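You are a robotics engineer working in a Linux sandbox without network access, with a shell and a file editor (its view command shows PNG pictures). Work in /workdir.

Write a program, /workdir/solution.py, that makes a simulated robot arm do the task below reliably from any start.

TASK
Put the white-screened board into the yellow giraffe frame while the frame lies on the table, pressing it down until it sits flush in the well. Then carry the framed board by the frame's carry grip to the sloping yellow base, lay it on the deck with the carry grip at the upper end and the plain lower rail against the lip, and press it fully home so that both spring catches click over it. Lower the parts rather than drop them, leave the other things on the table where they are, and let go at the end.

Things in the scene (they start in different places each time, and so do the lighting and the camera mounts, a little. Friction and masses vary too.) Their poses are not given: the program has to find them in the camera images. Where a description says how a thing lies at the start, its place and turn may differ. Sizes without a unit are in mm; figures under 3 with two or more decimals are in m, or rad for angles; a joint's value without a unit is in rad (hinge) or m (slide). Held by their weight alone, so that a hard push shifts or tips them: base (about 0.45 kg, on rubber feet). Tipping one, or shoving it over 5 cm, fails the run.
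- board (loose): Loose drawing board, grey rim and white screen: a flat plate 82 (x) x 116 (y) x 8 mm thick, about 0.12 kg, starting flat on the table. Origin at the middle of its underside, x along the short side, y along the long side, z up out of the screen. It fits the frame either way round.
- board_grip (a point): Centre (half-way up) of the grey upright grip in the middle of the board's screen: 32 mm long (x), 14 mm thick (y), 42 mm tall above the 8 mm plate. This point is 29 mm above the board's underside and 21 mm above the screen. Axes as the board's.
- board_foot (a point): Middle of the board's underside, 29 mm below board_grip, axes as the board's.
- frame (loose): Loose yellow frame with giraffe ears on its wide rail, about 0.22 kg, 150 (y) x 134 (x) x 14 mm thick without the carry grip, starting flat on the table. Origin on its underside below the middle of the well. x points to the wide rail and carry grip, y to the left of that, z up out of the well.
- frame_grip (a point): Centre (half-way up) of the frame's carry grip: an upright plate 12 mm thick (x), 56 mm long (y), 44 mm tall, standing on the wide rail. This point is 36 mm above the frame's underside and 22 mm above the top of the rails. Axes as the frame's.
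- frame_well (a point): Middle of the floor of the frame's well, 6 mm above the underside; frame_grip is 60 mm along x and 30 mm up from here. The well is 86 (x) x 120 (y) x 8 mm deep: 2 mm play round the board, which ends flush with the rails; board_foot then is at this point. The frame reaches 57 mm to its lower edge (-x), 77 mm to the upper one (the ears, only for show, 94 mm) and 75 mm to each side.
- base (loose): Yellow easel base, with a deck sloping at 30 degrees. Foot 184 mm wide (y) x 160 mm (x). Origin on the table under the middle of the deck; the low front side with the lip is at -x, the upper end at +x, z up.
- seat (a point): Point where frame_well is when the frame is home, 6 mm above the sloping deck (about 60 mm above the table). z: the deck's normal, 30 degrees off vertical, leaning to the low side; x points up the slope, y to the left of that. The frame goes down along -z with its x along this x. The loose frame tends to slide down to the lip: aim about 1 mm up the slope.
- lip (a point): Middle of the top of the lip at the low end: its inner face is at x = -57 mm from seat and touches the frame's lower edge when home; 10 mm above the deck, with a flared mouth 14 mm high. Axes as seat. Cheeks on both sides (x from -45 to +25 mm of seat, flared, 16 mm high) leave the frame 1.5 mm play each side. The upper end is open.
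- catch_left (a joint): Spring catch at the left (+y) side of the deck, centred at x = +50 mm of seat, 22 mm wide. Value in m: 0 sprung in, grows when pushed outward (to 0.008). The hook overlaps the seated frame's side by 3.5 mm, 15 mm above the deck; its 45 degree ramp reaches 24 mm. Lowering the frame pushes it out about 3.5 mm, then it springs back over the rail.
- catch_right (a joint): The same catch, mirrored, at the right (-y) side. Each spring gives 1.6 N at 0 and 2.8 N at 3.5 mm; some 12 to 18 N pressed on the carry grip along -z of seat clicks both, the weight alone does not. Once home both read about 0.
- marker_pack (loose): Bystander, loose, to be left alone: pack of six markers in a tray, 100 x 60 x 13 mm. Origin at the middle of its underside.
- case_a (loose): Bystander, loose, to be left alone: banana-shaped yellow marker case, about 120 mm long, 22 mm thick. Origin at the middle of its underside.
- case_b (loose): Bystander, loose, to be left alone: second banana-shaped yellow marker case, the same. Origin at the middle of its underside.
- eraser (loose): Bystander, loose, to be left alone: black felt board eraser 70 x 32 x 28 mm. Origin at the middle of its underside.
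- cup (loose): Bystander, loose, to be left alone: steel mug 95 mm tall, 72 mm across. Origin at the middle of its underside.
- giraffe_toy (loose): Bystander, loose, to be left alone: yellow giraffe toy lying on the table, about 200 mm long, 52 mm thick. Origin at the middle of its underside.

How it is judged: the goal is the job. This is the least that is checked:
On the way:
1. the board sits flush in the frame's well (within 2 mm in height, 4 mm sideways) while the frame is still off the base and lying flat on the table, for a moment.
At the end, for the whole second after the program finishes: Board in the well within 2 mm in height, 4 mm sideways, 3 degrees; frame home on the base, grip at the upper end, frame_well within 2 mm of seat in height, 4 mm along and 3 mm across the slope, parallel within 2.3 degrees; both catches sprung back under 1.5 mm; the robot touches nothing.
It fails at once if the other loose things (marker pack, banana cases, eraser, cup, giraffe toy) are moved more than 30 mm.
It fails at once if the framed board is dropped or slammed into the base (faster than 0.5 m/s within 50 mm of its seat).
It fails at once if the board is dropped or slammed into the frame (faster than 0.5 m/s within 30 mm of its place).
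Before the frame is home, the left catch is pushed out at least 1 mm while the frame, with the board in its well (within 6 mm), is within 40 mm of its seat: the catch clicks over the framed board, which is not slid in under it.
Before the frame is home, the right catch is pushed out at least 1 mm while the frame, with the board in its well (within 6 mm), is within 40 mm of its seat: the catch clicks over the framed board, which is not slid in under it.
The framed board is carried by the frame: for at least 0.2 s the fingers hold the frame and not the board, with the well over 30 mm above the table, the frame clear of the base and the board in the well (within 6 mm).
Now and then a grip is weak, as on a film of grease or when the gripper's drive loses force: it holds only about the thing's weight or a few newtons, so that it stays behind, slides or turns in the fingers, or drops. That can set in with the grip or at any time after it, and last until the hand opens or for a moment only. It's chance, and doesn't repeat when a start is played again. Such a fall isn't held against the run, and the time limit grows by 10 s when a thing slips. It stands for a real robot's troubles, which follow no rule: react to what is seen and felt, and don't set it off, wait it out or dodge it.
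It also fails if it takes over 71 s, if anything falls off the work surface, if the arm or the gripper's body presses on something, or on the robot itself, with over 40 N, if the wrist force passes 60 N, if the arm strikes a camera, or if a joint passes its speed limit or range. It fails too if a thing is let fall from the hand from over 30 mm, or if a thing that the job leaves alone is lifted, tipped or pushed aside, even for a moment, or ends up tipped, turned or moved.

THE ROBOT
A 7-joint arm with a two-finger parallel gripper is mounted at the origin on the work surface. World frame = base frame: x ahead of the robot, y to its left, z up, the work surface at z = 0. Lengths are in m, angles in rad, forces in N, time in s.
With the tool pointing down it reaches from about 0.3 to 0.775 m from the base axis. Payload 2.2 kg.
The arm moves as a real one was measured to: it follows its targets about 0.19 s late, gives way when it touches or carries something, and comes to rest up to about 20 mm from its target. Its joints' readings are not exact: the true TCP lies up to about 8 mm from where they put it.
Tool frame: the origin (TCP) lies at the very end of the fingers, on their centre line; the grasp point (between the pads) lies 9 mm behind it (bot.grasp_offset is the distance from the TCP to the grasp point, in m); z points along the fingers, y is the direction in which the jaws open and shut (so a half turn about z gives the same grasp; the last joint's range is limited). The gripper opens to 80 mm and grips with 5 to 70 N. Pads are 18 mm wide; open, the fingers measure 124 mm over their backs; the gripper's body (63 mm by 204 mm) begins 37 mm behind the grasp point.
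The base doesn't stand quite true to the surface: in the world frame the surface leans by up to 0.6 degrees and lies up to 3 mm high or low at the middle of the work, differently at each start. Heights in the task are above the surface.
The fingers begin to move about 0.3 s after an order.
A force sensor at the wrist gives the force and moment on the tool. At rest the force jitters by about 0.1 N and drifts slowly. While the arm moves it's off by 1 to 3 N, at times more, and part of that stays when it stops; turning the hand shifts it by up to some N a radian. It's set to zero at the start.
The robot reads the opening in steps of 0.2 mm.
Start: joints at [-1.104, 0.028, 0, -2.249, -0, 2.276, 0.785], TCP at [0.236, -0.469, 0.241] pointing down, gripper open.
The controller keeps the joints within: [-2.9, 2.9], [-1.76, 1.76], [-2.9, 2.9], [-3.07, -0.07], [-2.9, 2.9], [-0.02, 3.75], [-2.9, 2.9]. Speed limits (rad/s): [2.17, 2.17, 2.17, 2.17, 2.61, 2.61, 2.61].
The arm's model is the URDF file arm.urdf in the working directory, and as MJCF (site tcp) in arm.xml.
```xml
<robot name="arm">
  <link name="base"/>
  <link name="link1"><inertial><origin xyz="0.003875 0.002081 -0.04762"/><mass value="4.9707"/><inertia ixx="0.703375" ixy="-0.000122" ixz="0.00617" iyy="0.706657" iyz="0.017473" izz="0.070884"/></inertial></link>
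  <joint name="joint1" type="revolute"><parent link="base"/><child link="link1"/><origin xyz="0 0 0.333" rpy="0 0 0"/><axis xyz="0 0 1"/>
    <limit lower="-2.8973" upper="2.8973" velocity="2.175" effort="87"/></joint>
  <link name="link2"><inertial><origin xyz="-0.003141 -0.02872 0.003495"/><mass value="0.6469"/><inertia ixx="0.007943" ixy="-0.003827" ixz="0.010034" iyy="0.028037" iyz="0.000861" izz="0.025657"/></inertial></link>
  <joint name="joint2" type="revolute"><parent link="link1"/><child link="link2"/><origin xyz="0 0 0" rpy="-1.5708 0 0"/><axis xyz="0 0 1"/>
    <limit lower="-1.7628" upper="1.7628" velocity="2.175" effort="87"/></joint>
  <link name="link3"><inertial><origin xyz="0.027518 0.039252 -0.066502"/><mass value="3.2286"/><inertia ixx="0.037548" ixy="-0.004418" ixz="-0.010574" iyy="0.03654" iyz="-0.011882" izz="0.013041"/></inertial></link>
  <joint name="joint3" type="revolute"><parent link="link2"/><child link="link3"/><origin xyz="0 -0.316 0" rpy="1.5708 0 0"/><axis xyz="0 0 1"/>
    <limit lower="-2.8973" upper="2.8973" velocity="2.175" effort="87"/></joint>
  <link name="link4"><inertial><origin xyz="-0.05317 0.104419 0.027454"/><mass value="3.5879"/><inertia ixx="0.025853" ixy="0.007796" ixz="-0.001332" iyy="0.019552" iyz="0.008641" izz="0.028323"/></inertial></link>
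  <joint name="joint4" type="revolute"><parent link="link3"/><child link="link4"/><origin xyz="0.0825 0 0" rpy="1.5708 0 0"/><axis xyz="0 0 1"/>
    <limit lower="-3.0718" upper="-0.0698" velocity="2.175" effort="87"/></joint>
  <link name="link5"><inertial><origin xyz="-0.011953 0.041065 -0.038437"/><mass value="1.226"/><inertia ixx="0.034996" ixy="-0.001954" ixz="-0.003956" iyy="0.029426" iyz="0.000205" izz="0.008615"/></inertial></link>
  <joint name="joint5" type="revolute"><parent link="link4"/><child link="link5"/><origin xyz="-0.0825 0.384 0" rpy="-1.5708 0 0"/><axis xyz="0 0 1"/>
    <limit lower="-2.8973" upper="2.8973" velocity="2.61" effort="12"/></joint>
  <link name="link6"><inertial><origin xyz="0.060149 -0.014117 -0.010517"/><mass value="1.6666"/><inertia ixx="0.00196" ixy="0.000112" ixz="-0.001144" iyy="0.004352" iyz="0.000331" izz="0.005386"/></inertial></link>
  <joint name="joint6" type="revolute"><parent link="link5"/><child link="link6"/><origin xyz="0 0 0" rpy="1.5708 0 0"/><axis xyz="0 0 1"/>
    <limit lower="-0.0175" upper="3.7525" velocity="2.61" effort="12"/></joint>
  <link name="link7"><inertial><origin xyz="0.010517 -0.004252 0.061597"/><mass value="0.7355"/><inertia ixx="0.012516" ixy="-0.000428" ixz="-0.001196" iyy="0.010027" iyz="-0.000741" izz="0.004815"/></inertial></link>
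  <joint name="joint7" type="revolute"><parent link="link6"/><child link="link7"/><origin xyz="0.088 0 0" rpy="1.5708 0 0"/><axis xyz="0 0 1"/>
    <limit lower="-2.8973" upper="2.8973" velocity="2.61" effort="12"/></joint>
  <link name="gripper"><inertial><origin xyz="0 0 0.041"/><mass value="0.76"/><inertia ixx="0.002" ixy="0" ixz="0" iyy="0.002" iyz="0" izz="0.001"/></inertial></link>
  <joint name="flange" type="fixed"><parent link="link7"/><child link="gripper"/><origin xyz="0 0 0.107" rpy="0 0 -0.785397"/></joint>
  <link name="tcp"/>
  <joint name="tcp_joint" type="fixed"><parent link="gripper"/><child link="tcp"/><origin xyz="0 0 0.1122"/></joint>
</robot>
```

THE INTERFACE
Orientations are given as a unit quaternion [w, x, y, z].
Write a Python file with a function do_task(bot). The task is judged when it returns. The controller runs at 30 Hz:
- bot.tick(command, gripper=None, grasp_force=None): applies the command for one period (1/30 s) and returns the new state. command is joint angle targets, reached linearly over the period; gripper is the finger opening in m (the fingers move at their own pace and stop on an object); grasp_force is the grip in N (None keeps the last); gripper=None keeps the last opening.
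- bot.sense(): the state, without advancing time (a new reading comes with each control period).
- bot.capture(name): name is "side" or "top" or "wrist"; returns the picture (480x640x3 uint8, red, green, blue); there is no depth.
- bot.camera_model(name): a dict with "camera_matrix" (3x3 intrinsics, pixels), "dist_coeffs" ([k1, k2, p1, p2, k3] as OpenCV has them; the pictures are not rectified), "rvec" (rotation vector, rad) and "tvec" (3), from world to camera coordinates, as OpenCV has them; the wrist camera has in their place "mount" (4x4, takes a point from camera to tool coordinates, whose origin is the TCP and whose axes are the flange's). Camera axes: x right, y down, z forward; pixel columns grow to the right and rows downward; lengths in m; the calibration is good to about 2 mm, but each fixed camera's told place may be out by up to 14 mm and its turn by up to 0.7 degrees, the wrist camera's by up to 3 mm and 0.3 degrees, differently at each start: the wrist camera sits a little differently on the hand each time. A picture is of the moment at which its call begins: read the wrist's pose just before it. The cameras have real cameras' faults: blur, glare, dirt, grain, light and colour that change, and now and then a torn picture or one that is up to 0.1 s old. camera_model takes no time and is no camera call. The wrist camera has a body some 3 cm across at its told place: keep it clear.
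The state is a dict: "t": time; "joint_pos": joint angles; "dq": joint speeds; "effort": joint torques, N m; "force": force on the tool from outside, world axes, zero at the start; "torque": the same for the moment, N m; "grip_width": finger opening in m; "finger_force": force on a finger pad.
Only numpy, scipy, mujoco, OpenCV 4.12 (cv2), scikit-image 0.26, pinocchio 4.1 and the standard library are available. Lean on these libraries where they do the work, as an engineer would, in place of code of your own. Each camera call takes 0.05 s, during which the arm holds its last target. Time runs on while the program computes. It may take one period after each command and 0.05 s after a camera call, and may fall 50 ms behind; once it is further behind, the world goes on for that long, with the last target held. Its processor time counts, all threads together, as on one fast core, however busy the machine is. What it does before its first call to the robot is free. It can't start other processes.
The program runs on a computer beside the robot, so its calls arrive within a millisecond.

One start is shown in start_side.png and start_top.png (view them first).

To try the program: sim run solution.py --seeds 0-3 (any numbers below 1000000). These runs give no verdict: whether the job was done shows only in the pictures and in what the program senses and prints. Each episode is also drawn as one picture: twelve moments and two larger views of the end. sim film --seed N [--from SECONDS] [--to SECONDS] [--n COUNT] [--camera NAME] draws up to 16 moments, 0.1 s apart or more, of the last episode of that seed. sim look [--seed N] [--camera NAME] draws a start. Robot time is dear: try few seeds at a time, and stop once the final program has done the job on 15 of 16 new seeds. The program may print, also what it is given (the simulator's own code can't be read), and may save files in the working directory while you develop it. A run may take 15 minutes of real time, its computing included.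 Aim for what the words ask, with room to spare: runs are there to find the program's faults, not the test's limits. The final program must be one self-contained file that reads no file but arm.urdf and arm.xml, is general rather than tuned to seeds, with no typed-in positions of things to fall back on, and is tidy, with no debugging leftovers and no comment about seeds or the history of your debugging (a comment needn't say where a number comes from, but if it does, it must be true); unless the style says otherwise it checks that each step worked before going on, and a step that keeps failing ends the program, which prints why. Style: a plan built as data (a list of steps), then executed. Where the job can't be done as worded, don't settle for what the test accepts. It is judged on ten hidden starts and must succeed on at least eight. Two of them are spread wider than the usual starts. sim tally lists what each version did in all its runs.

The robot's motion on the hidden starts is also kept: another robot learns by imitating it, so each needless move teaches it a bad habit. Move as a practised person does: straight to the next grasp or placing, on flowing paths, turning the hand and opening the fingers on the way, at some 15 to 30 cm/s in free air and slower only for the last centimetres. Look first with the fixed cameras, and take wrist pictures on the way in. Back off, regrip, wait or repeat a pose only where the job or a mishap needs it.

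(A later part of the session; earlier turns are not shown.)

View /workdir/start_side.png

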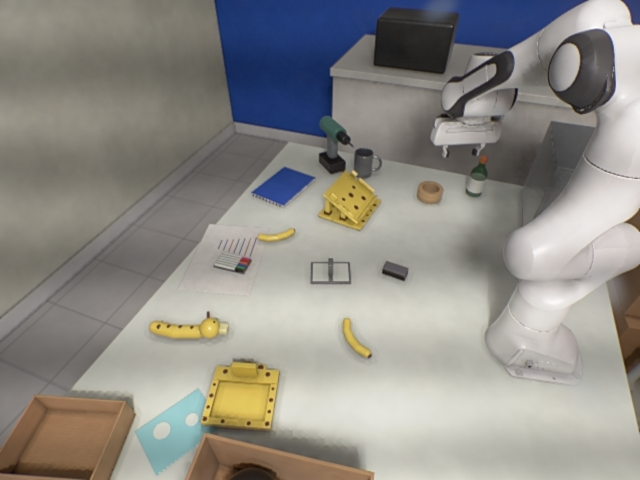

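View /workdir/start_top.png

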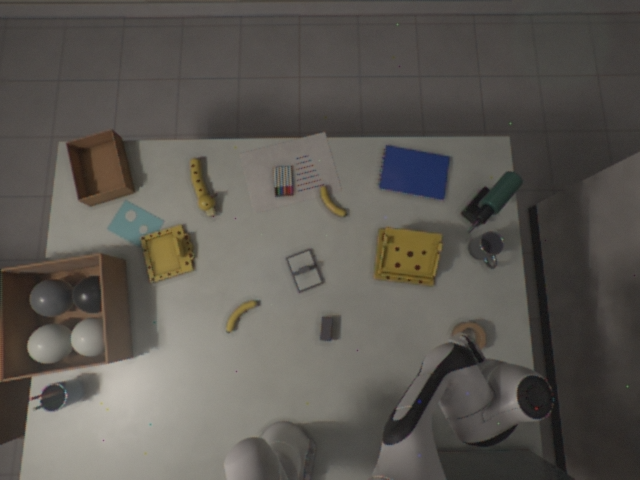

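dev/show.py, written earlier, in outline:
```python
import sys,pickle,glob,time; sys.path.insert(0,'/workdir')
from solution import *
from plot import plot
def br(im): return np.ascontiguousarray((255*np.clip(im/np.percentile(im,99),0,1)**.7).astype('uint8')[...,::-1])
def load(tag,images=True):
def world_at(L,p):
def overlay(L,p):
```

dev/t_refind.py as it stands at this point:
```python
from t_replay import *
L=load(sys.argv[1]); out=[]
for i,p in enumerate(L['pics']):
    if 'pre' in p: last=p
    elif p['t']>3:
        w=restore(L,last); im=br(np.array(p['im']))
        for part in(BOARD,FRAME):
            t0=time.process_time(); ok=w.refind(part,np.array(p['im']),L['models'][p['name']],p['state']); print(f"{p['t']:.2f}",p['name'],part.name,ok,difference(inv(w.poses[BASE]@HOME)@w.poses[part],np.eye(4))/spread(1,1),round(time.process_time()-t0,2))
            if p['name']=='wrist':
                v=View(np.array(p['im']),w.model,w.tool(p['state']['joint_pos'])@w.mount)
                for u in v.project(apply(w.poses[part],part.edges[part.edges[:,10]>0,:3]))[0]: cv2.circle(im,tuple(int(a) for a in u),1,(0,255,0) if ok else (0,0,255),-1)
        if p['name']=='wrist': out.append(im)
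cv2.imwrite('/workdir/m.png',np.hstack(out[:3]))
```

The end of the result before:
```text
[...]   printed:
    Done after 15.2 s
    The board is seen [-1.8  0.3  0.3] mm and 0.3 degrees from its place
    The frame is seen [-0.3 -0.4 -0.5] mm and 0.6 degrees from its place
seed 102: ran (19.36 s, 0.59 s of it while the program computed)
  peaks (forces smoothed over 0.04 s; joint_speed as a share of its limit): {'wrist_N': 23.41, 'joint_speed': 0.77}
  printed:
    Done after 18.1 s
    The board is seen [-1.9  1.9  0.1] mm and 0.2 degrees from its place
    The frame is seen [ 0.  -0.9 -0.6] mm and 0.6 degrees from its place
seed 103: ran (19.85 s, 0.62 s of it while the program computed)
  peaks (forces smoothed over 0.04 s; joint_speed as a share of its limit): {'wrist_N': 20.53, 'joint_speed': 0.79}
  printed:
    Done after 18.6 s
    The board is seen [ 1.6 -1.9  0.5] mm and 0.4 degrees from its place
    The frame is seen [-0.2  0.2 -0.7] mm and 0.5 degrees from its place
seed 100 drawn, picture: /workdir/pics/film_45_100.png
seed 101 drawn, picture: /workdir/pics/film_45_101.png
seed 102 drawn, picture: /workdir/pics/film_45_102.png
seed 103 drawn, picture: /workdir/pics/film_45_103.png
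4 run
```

```bash
cd /workdir && cat > dev/ends.py <<'E'
import sys,glob,cv2,numpy as np,os
rows=[]
for s in sys.argv[1:]:
    f=max(glob.glob(f'/workdir/pics/film_*_{s}.png'),key=os.path.getmtime); im=cv2.imread(f)[675:]; im=(255*np.clip(im/np.percentile(im,99.5),0,1)**.8).astype('uint8'); cv2.putText(im,s,(10,50),0,1,(0,0,255),2); rows.append(im)
cv2.imwrite('/workdir/m.png',np.vstack([np.hstack(rows[k:k+2]) for k in range(0,len(rows),2)]))
E
python dev/ends.py 100 101 102 103; sim tally | tail -2
```

View /workdir/m.png

```text
version 12, dev_run.py: 3 runs, on seeds 3,5-6; peak wrist force 24 N, highest fall 83 mm, largest shift of a thing to be left alone 0 mm
version 13, solution.py as it stands: 4 runs, on seeds 100-103; peak wrist force 23 N, highest fall 1 mm, largest shift of a thing to be left alone 1 mm
```

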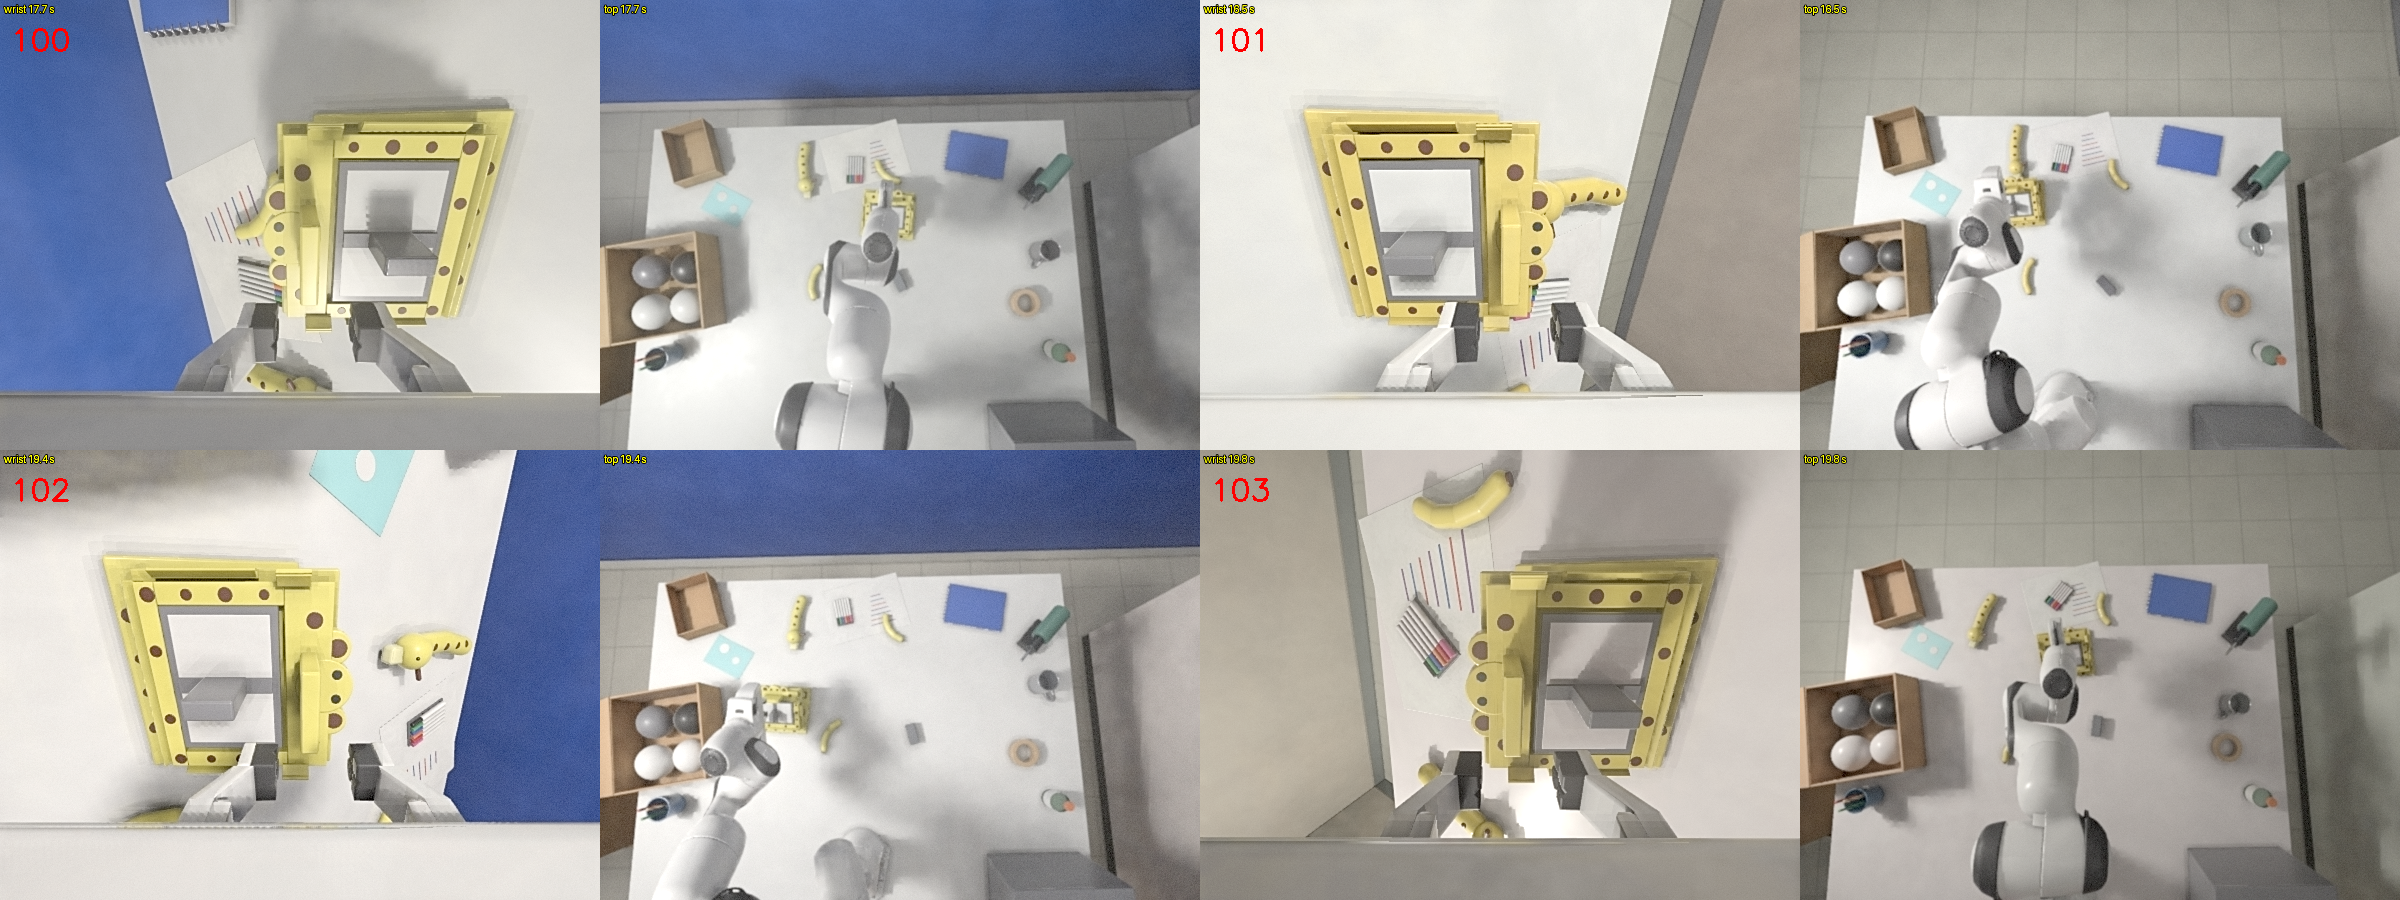

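```bash
cd /workdir && python - <<'E'
import cv2,numpy as np
ims=[cv2.imread(f'pics/film_45_{s}.png')[:675] for s in (100,101,102,103)]
ims=[(255*np.clip(im/np.percentile(im,99.5),0,1)**.8).astype('uint8') for im in ims]
cv2.imwrite('m.png',np.vstack([np.hstack(ims[:2]),np.hstack(ims[2:])]))
E
sim --help; sim film --help
```

View /workdir/m.png

```text
usage: sim [-h] {run,look,film,tally} ...

positional arguments:
  {run,look,film,tally}

options:
  -h, --help            show this help message and exit
usage: sim film [-h] [--seed SEED] [--from START] [--to STOP] [--n N]
                [--camera CAMERA]

options:
  -h, --help       show this help message and exit
  --seed SEED
  --from START
  --to STOP
  --n N
  --camera CAMERA
```

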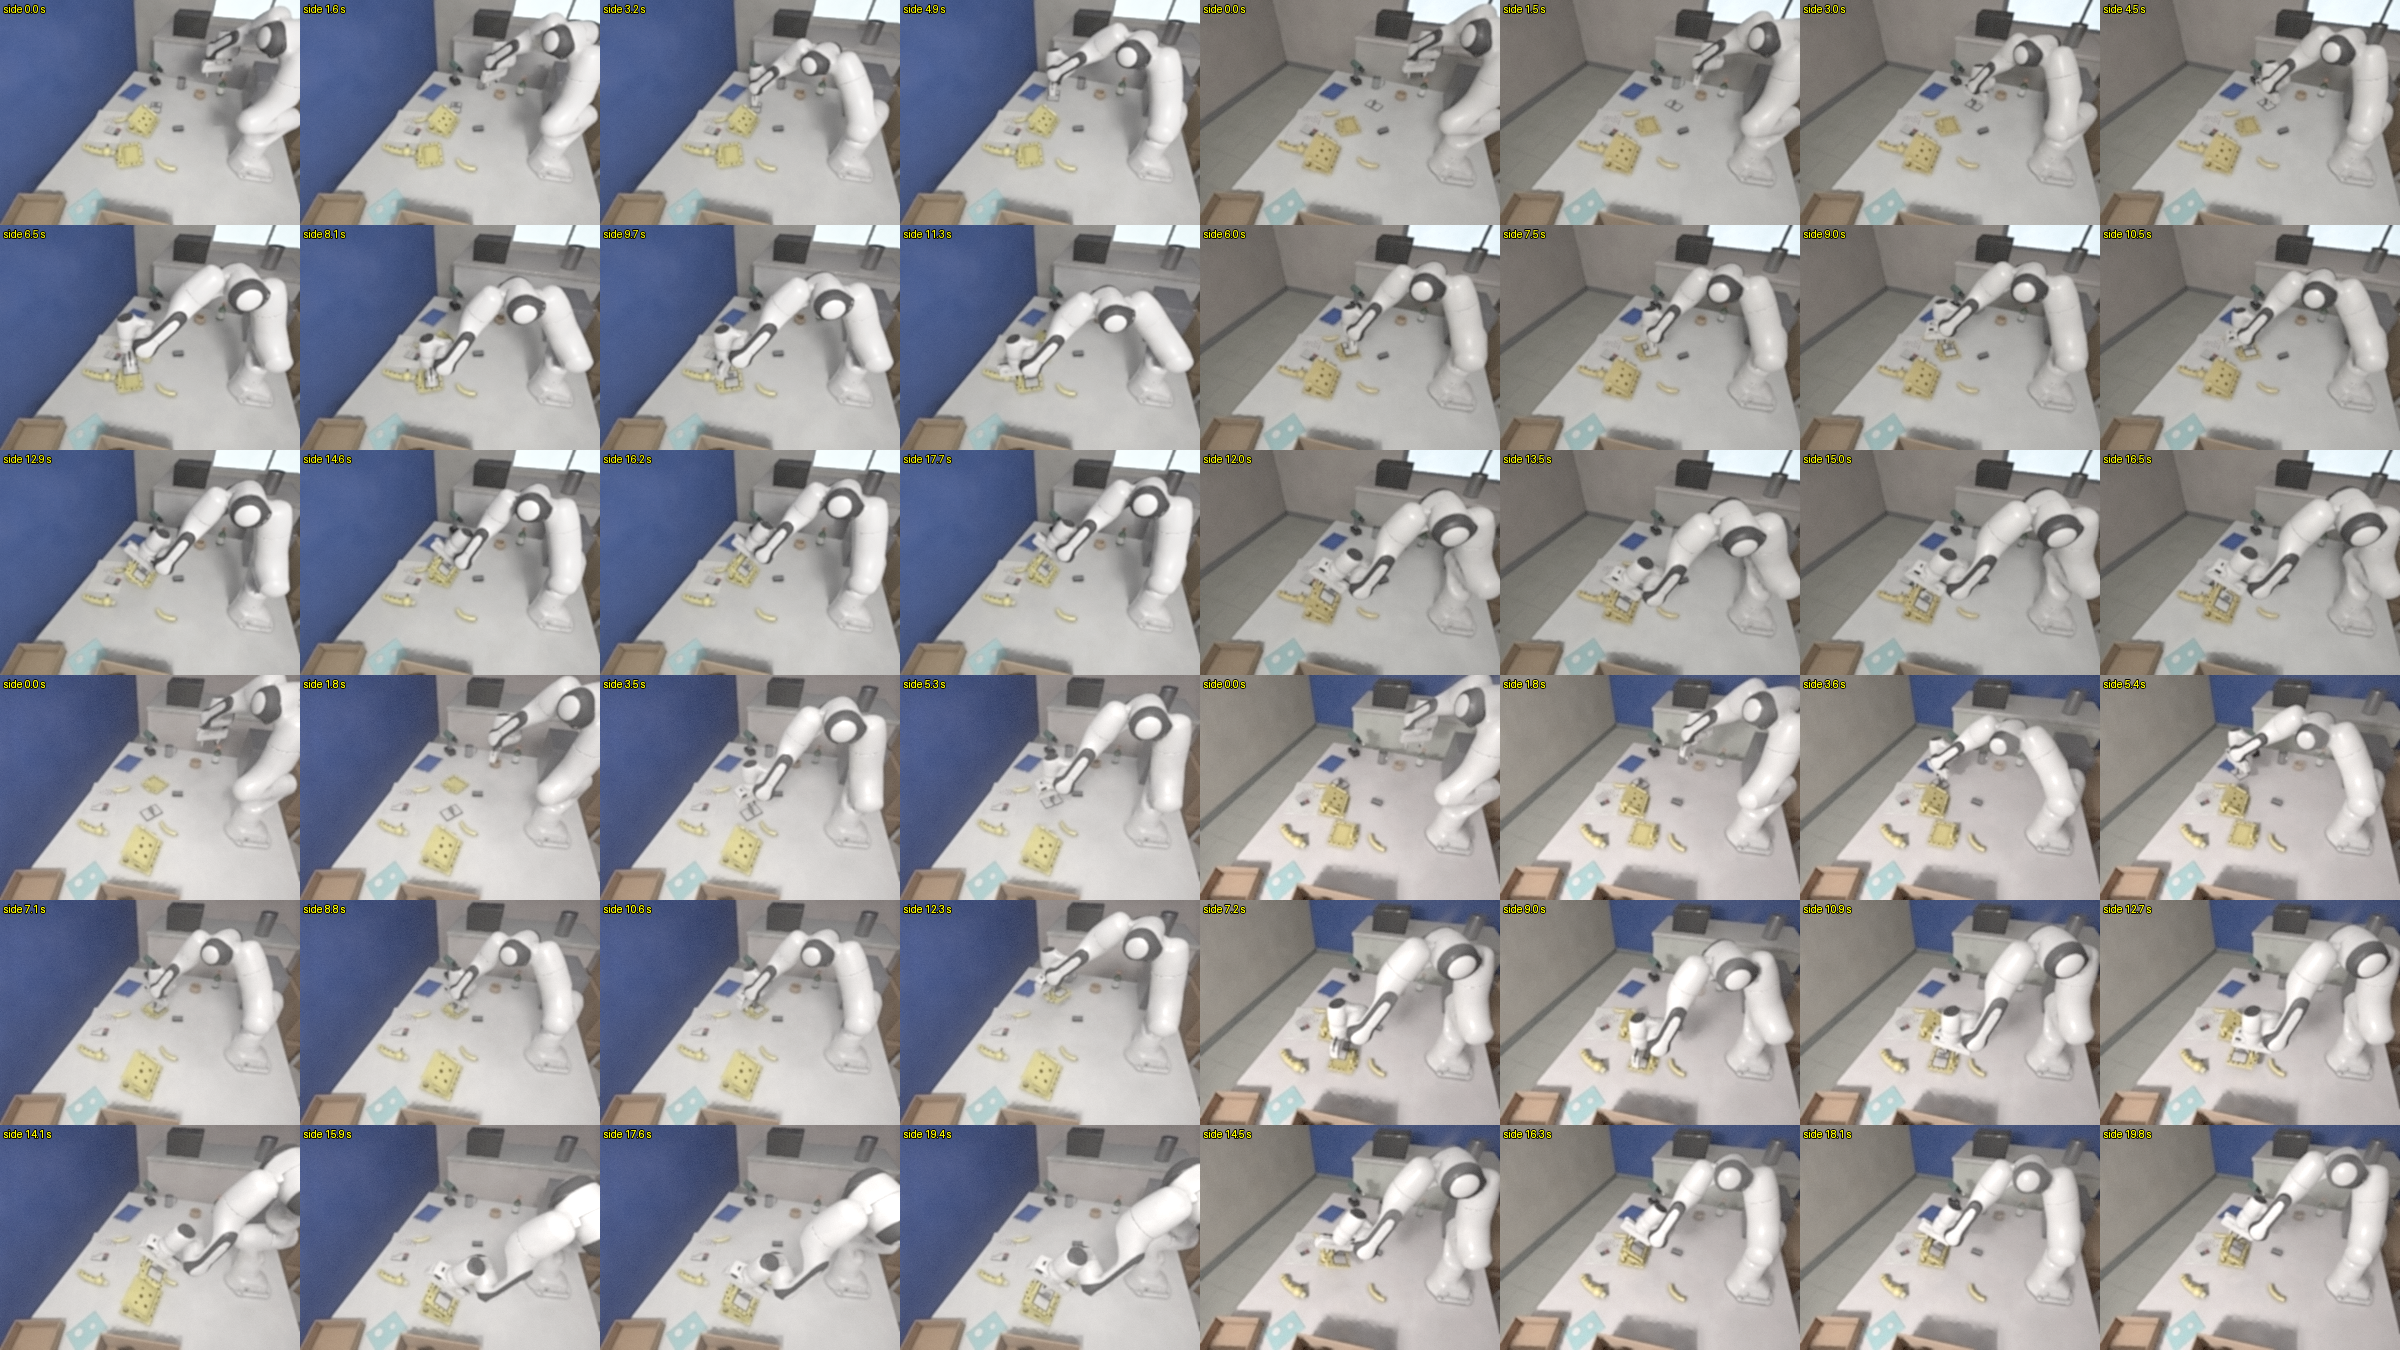

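```bash
cd /workdir && for s in 100 101 102 103; do sim film --seed $s --from 0 --to 15 --n 2 --camera top; done; sim film --seed 100 --from 9 --to 12.5 --n 12 --camera wrist; ls -t pics | head -6; python -c "
import cv2,glob,os
for f in sorted(glob.glob('pics/*'),key=os.path.getmtime)[-5:]: print(f,cv2.imread(f).shape)"
```

```text
picture: /workdir/pics/part_3_100.png
picture: /workdir/pics/part_4_101.png
picture: /workdir/pics/part_5_102.png
picture: /workdir/pics/part_6_103.png
picture: /workdir/pics/part_7_100.png
part_7_100.png
part_6_103.png
part_5_102.png
part_4_101.png
part_3_100.png
film_45_103.png
pics/part_3_100.png (450, 1200, 3)
pics/part_4_101.png (450, 1200, 3)
pics/part_5_102.png (450, 1200, 3)
pics/part_6_103.png (450, 1200, 3)
pics/part_7_100.png (675, 1200, 3)
```

```bash
cd /workdir && python - <<'E'
import cv2,numpy as np
out=[]
for k,s in zip((3,4,5,6),(100,101,102,103)):
    im=cv2.imread(f'pics/part_{k}_{s}.png').astype(np.float32); a,b=im[:,:600],im[:,600:]
    a,b=[cv2.GaussianBlur(x,(0,0),.8)/np.median(x[200:400,350:450],axis=(0,1)) for x in (a,b)]
    r=(slice(90,360),slice(140,500)); d=np.clip(.5+2*(a-b),0,1)
    out.append(np.hstack([cv2.resize(x[r],None,fx=1.6,fy=1.6,interpolation=cv2.INTER_CUBIC) for x in (np.clip(a*.8,0,1),np.clip(b*.8,0,1),d)]))
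cv2.imwrite('m.png',(np.clip(np.vstack(out),0,1)*255).astype('uint8'))
E
```

View /workdir/m.png

View /workdir/pics/part_7_100.png

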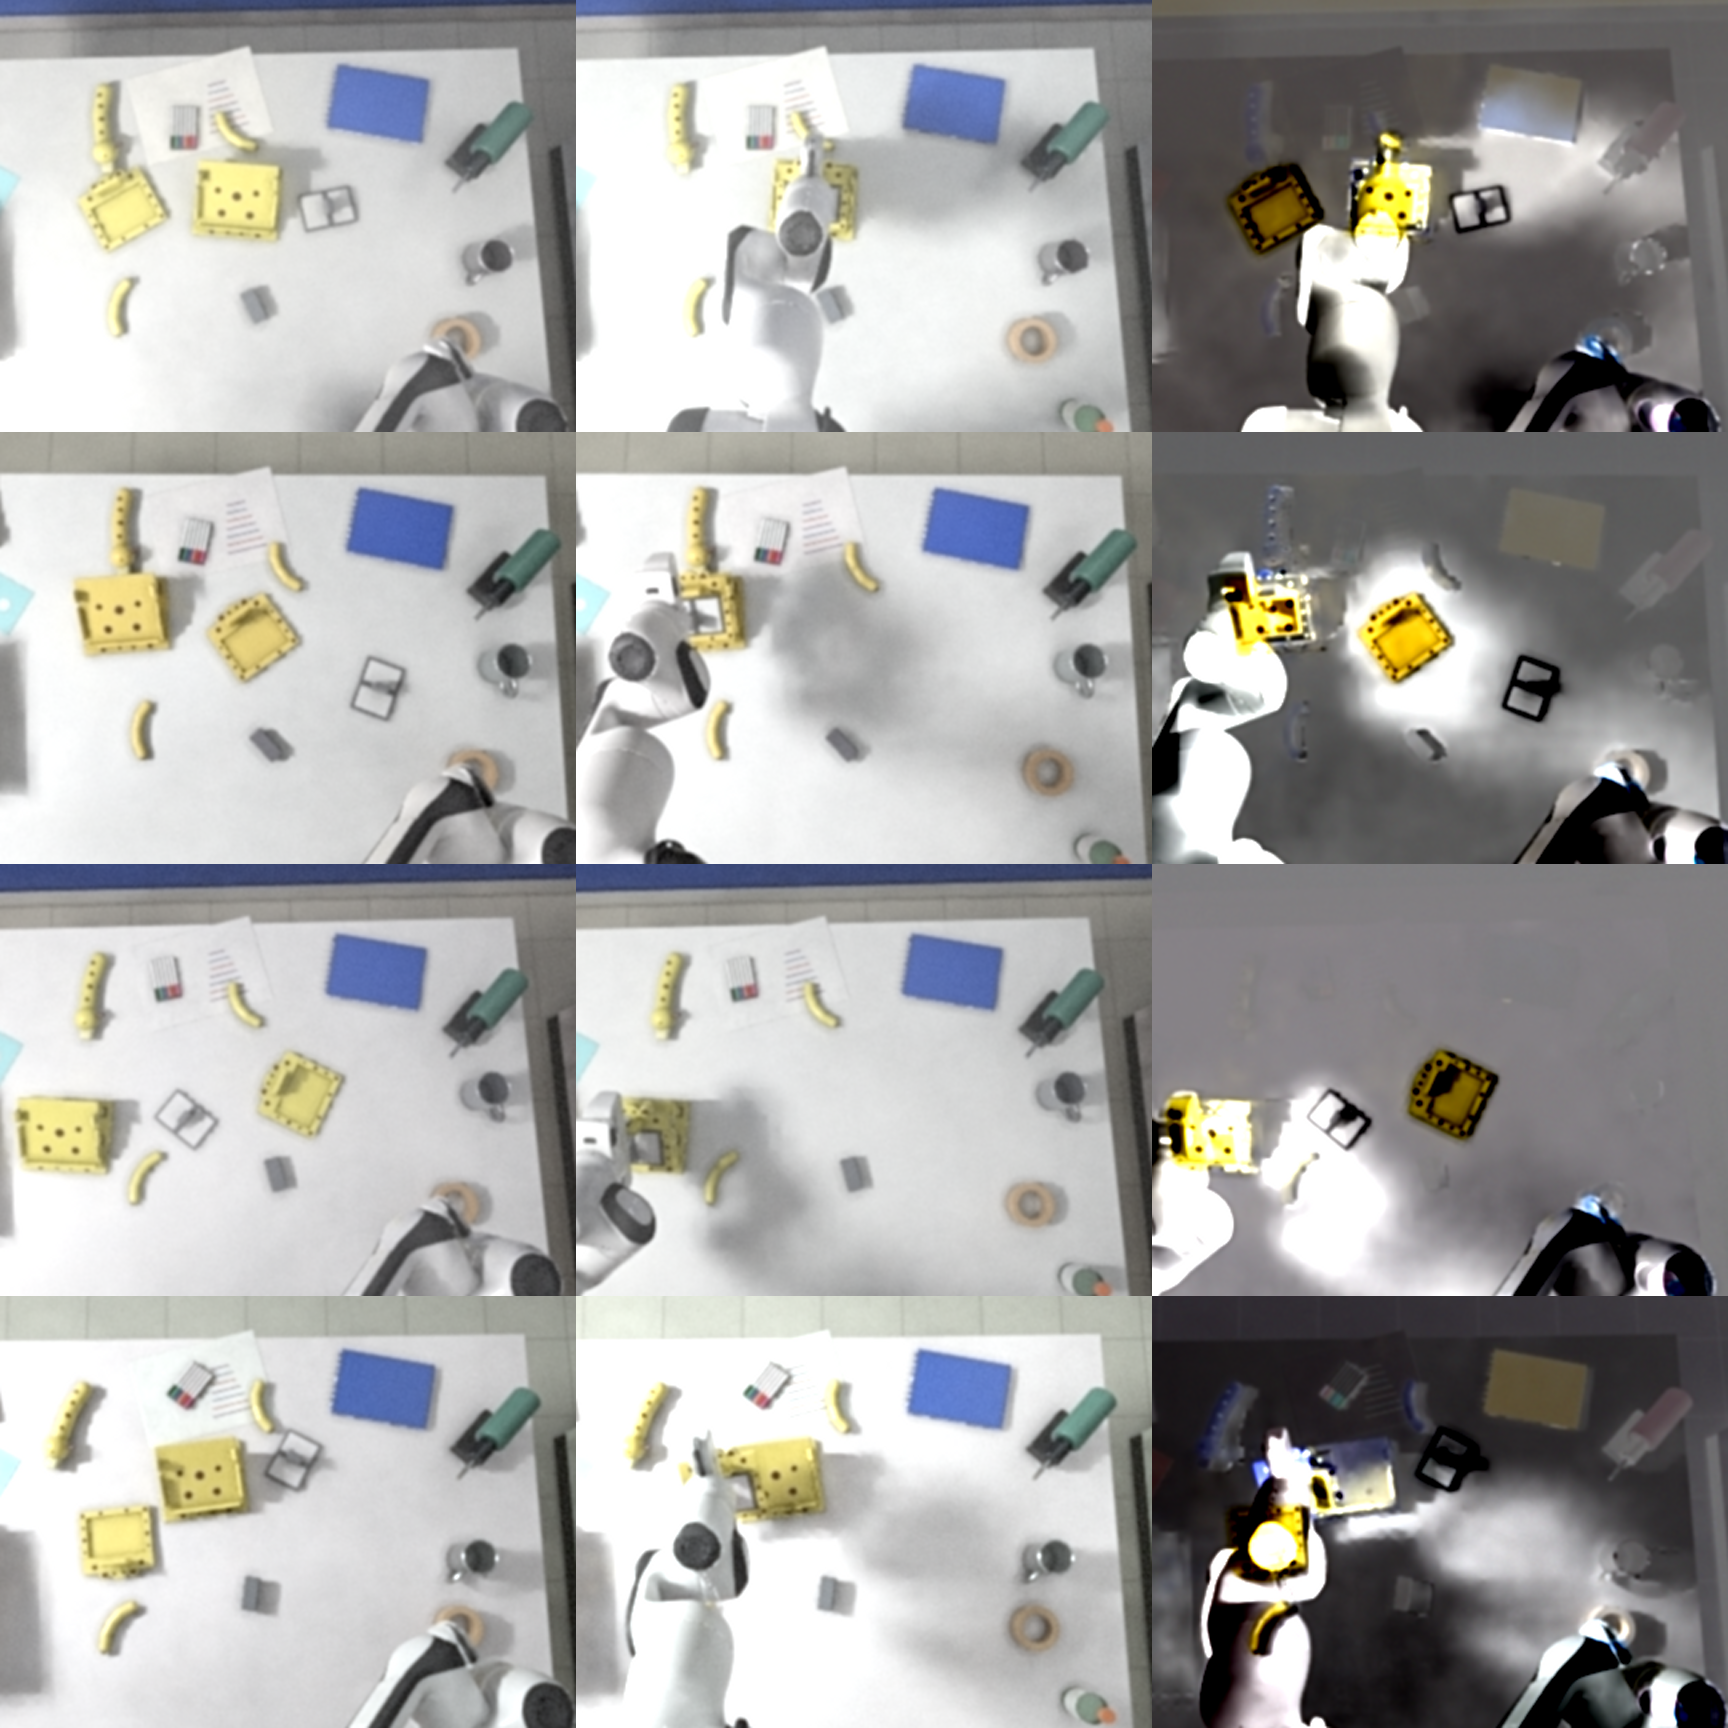

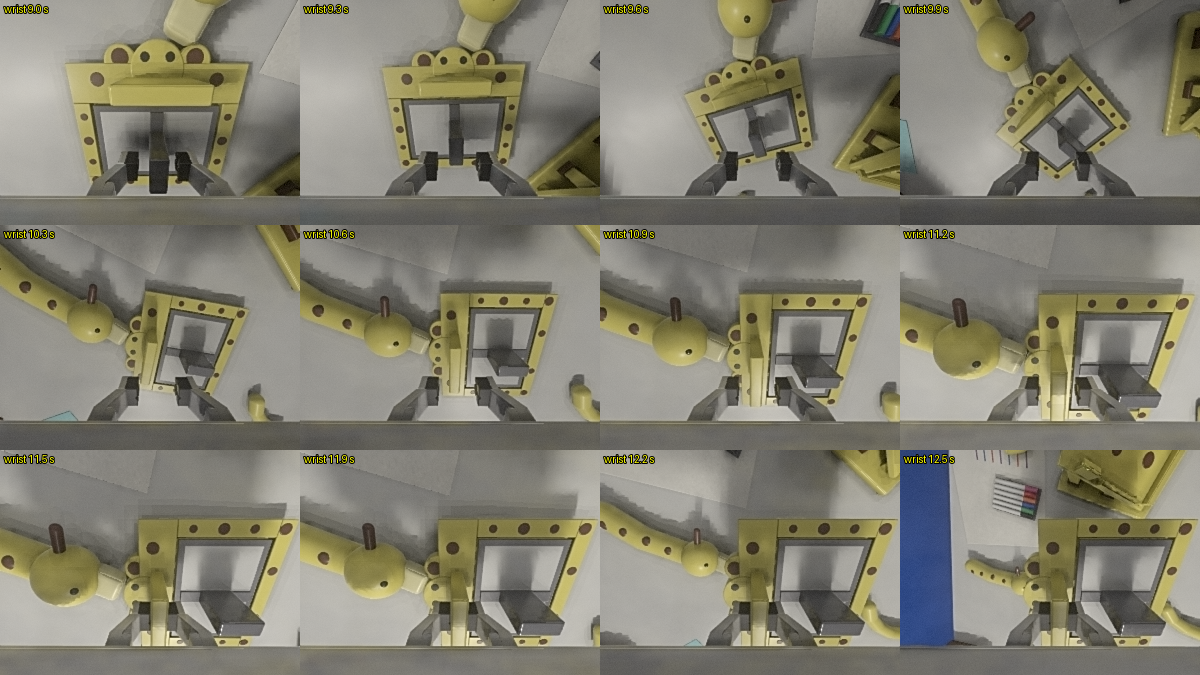

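```bash
cd /workdir && cat > dev/idle.py <<'E'
def do_task(bot):
    q = bot.sense()["joint_pos"]
    for _ in range(60): bot.tick(q)
E
sim run dev/idle.py --seeds 100-103 | grep -c ran; sim tally | tail -2
cat > dev/t_base.py <<'E'
from show import *
for tag in sys.argv[1:]:
    L=load(tag,False); T=[k for k in L['ticks'] if k['force'][2]>9]; t1=T[-1]['t']; ps=[p for p in L['pics'] if 'poses' in p]
    a=[p for p in ps if p['t']<t1-1.6][-1]['poses']['base']; b=ps[-1]['poses']['base']
    print(tag,difference(inv(a)@b,np.eye(4))/spread(1,1),'force',np.mean([a[:3,:3].T@k['force'] for k in T[-8:]],0),'max horiz/vert',max(np.hypot(*k['force'][:2])/(k['force'][2]+8) for k in L['ticks'] if k['t']>t1-1.6).round(2))
E
cd dev; python t_base.py 0637d 5defc afcb0 62705 e7f58 f0751 08a7a
```

```text
4
version 13, solution.py as it stands: 4 runs, on seeds 100-103; peak wrist force 23 N, highest fall 1 mm, largest shift of a thing to be left alone 1 mm
version 14, dev/idle.py: 4 runs, on seeds 100-103; peak wrist force 0 N, highest fall 0 mm, largest shift of a thing to be left alone 0 mm
0637d [-0.32  0.1   0.58 -0.15  0.06 -0.13] force [-5.32 -0.84 17.97] max horiz/vert 0.51
5defc [ 1.21  0.15  0.59  0.05 -0.04 -0.02] force [-4.26 -0.4  17.96] max horiz/vert 0.59
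afcb0 [ 1.5  -0.09 -0.04  0.08  0.03  0.1 ] force [-5.92  1.29 15.63] max horiz/vert 0.42
62705 [-0.05 -0.05  0.57 -0.01  0.06 -0.01] force [-3.14  0.34 18.81] max horiz/vert 0.48
e7f58 [1.11 0.24 0.14 0.05 0.04 0.28] force [-3.63  0.76 18.97] max horiz/vert 0.44
f0751 [-0.31 -0.31 -0.03 -0.12  0.02 -0.23] force [-4.34 -0.35 15.69] max horiz/vert 0.54
08a7a [ 0.53  0.64  0.05 -0.13  0.09 -0.24] force [-5.67 -0.13 17.51] max horiz/vert 0.5
```

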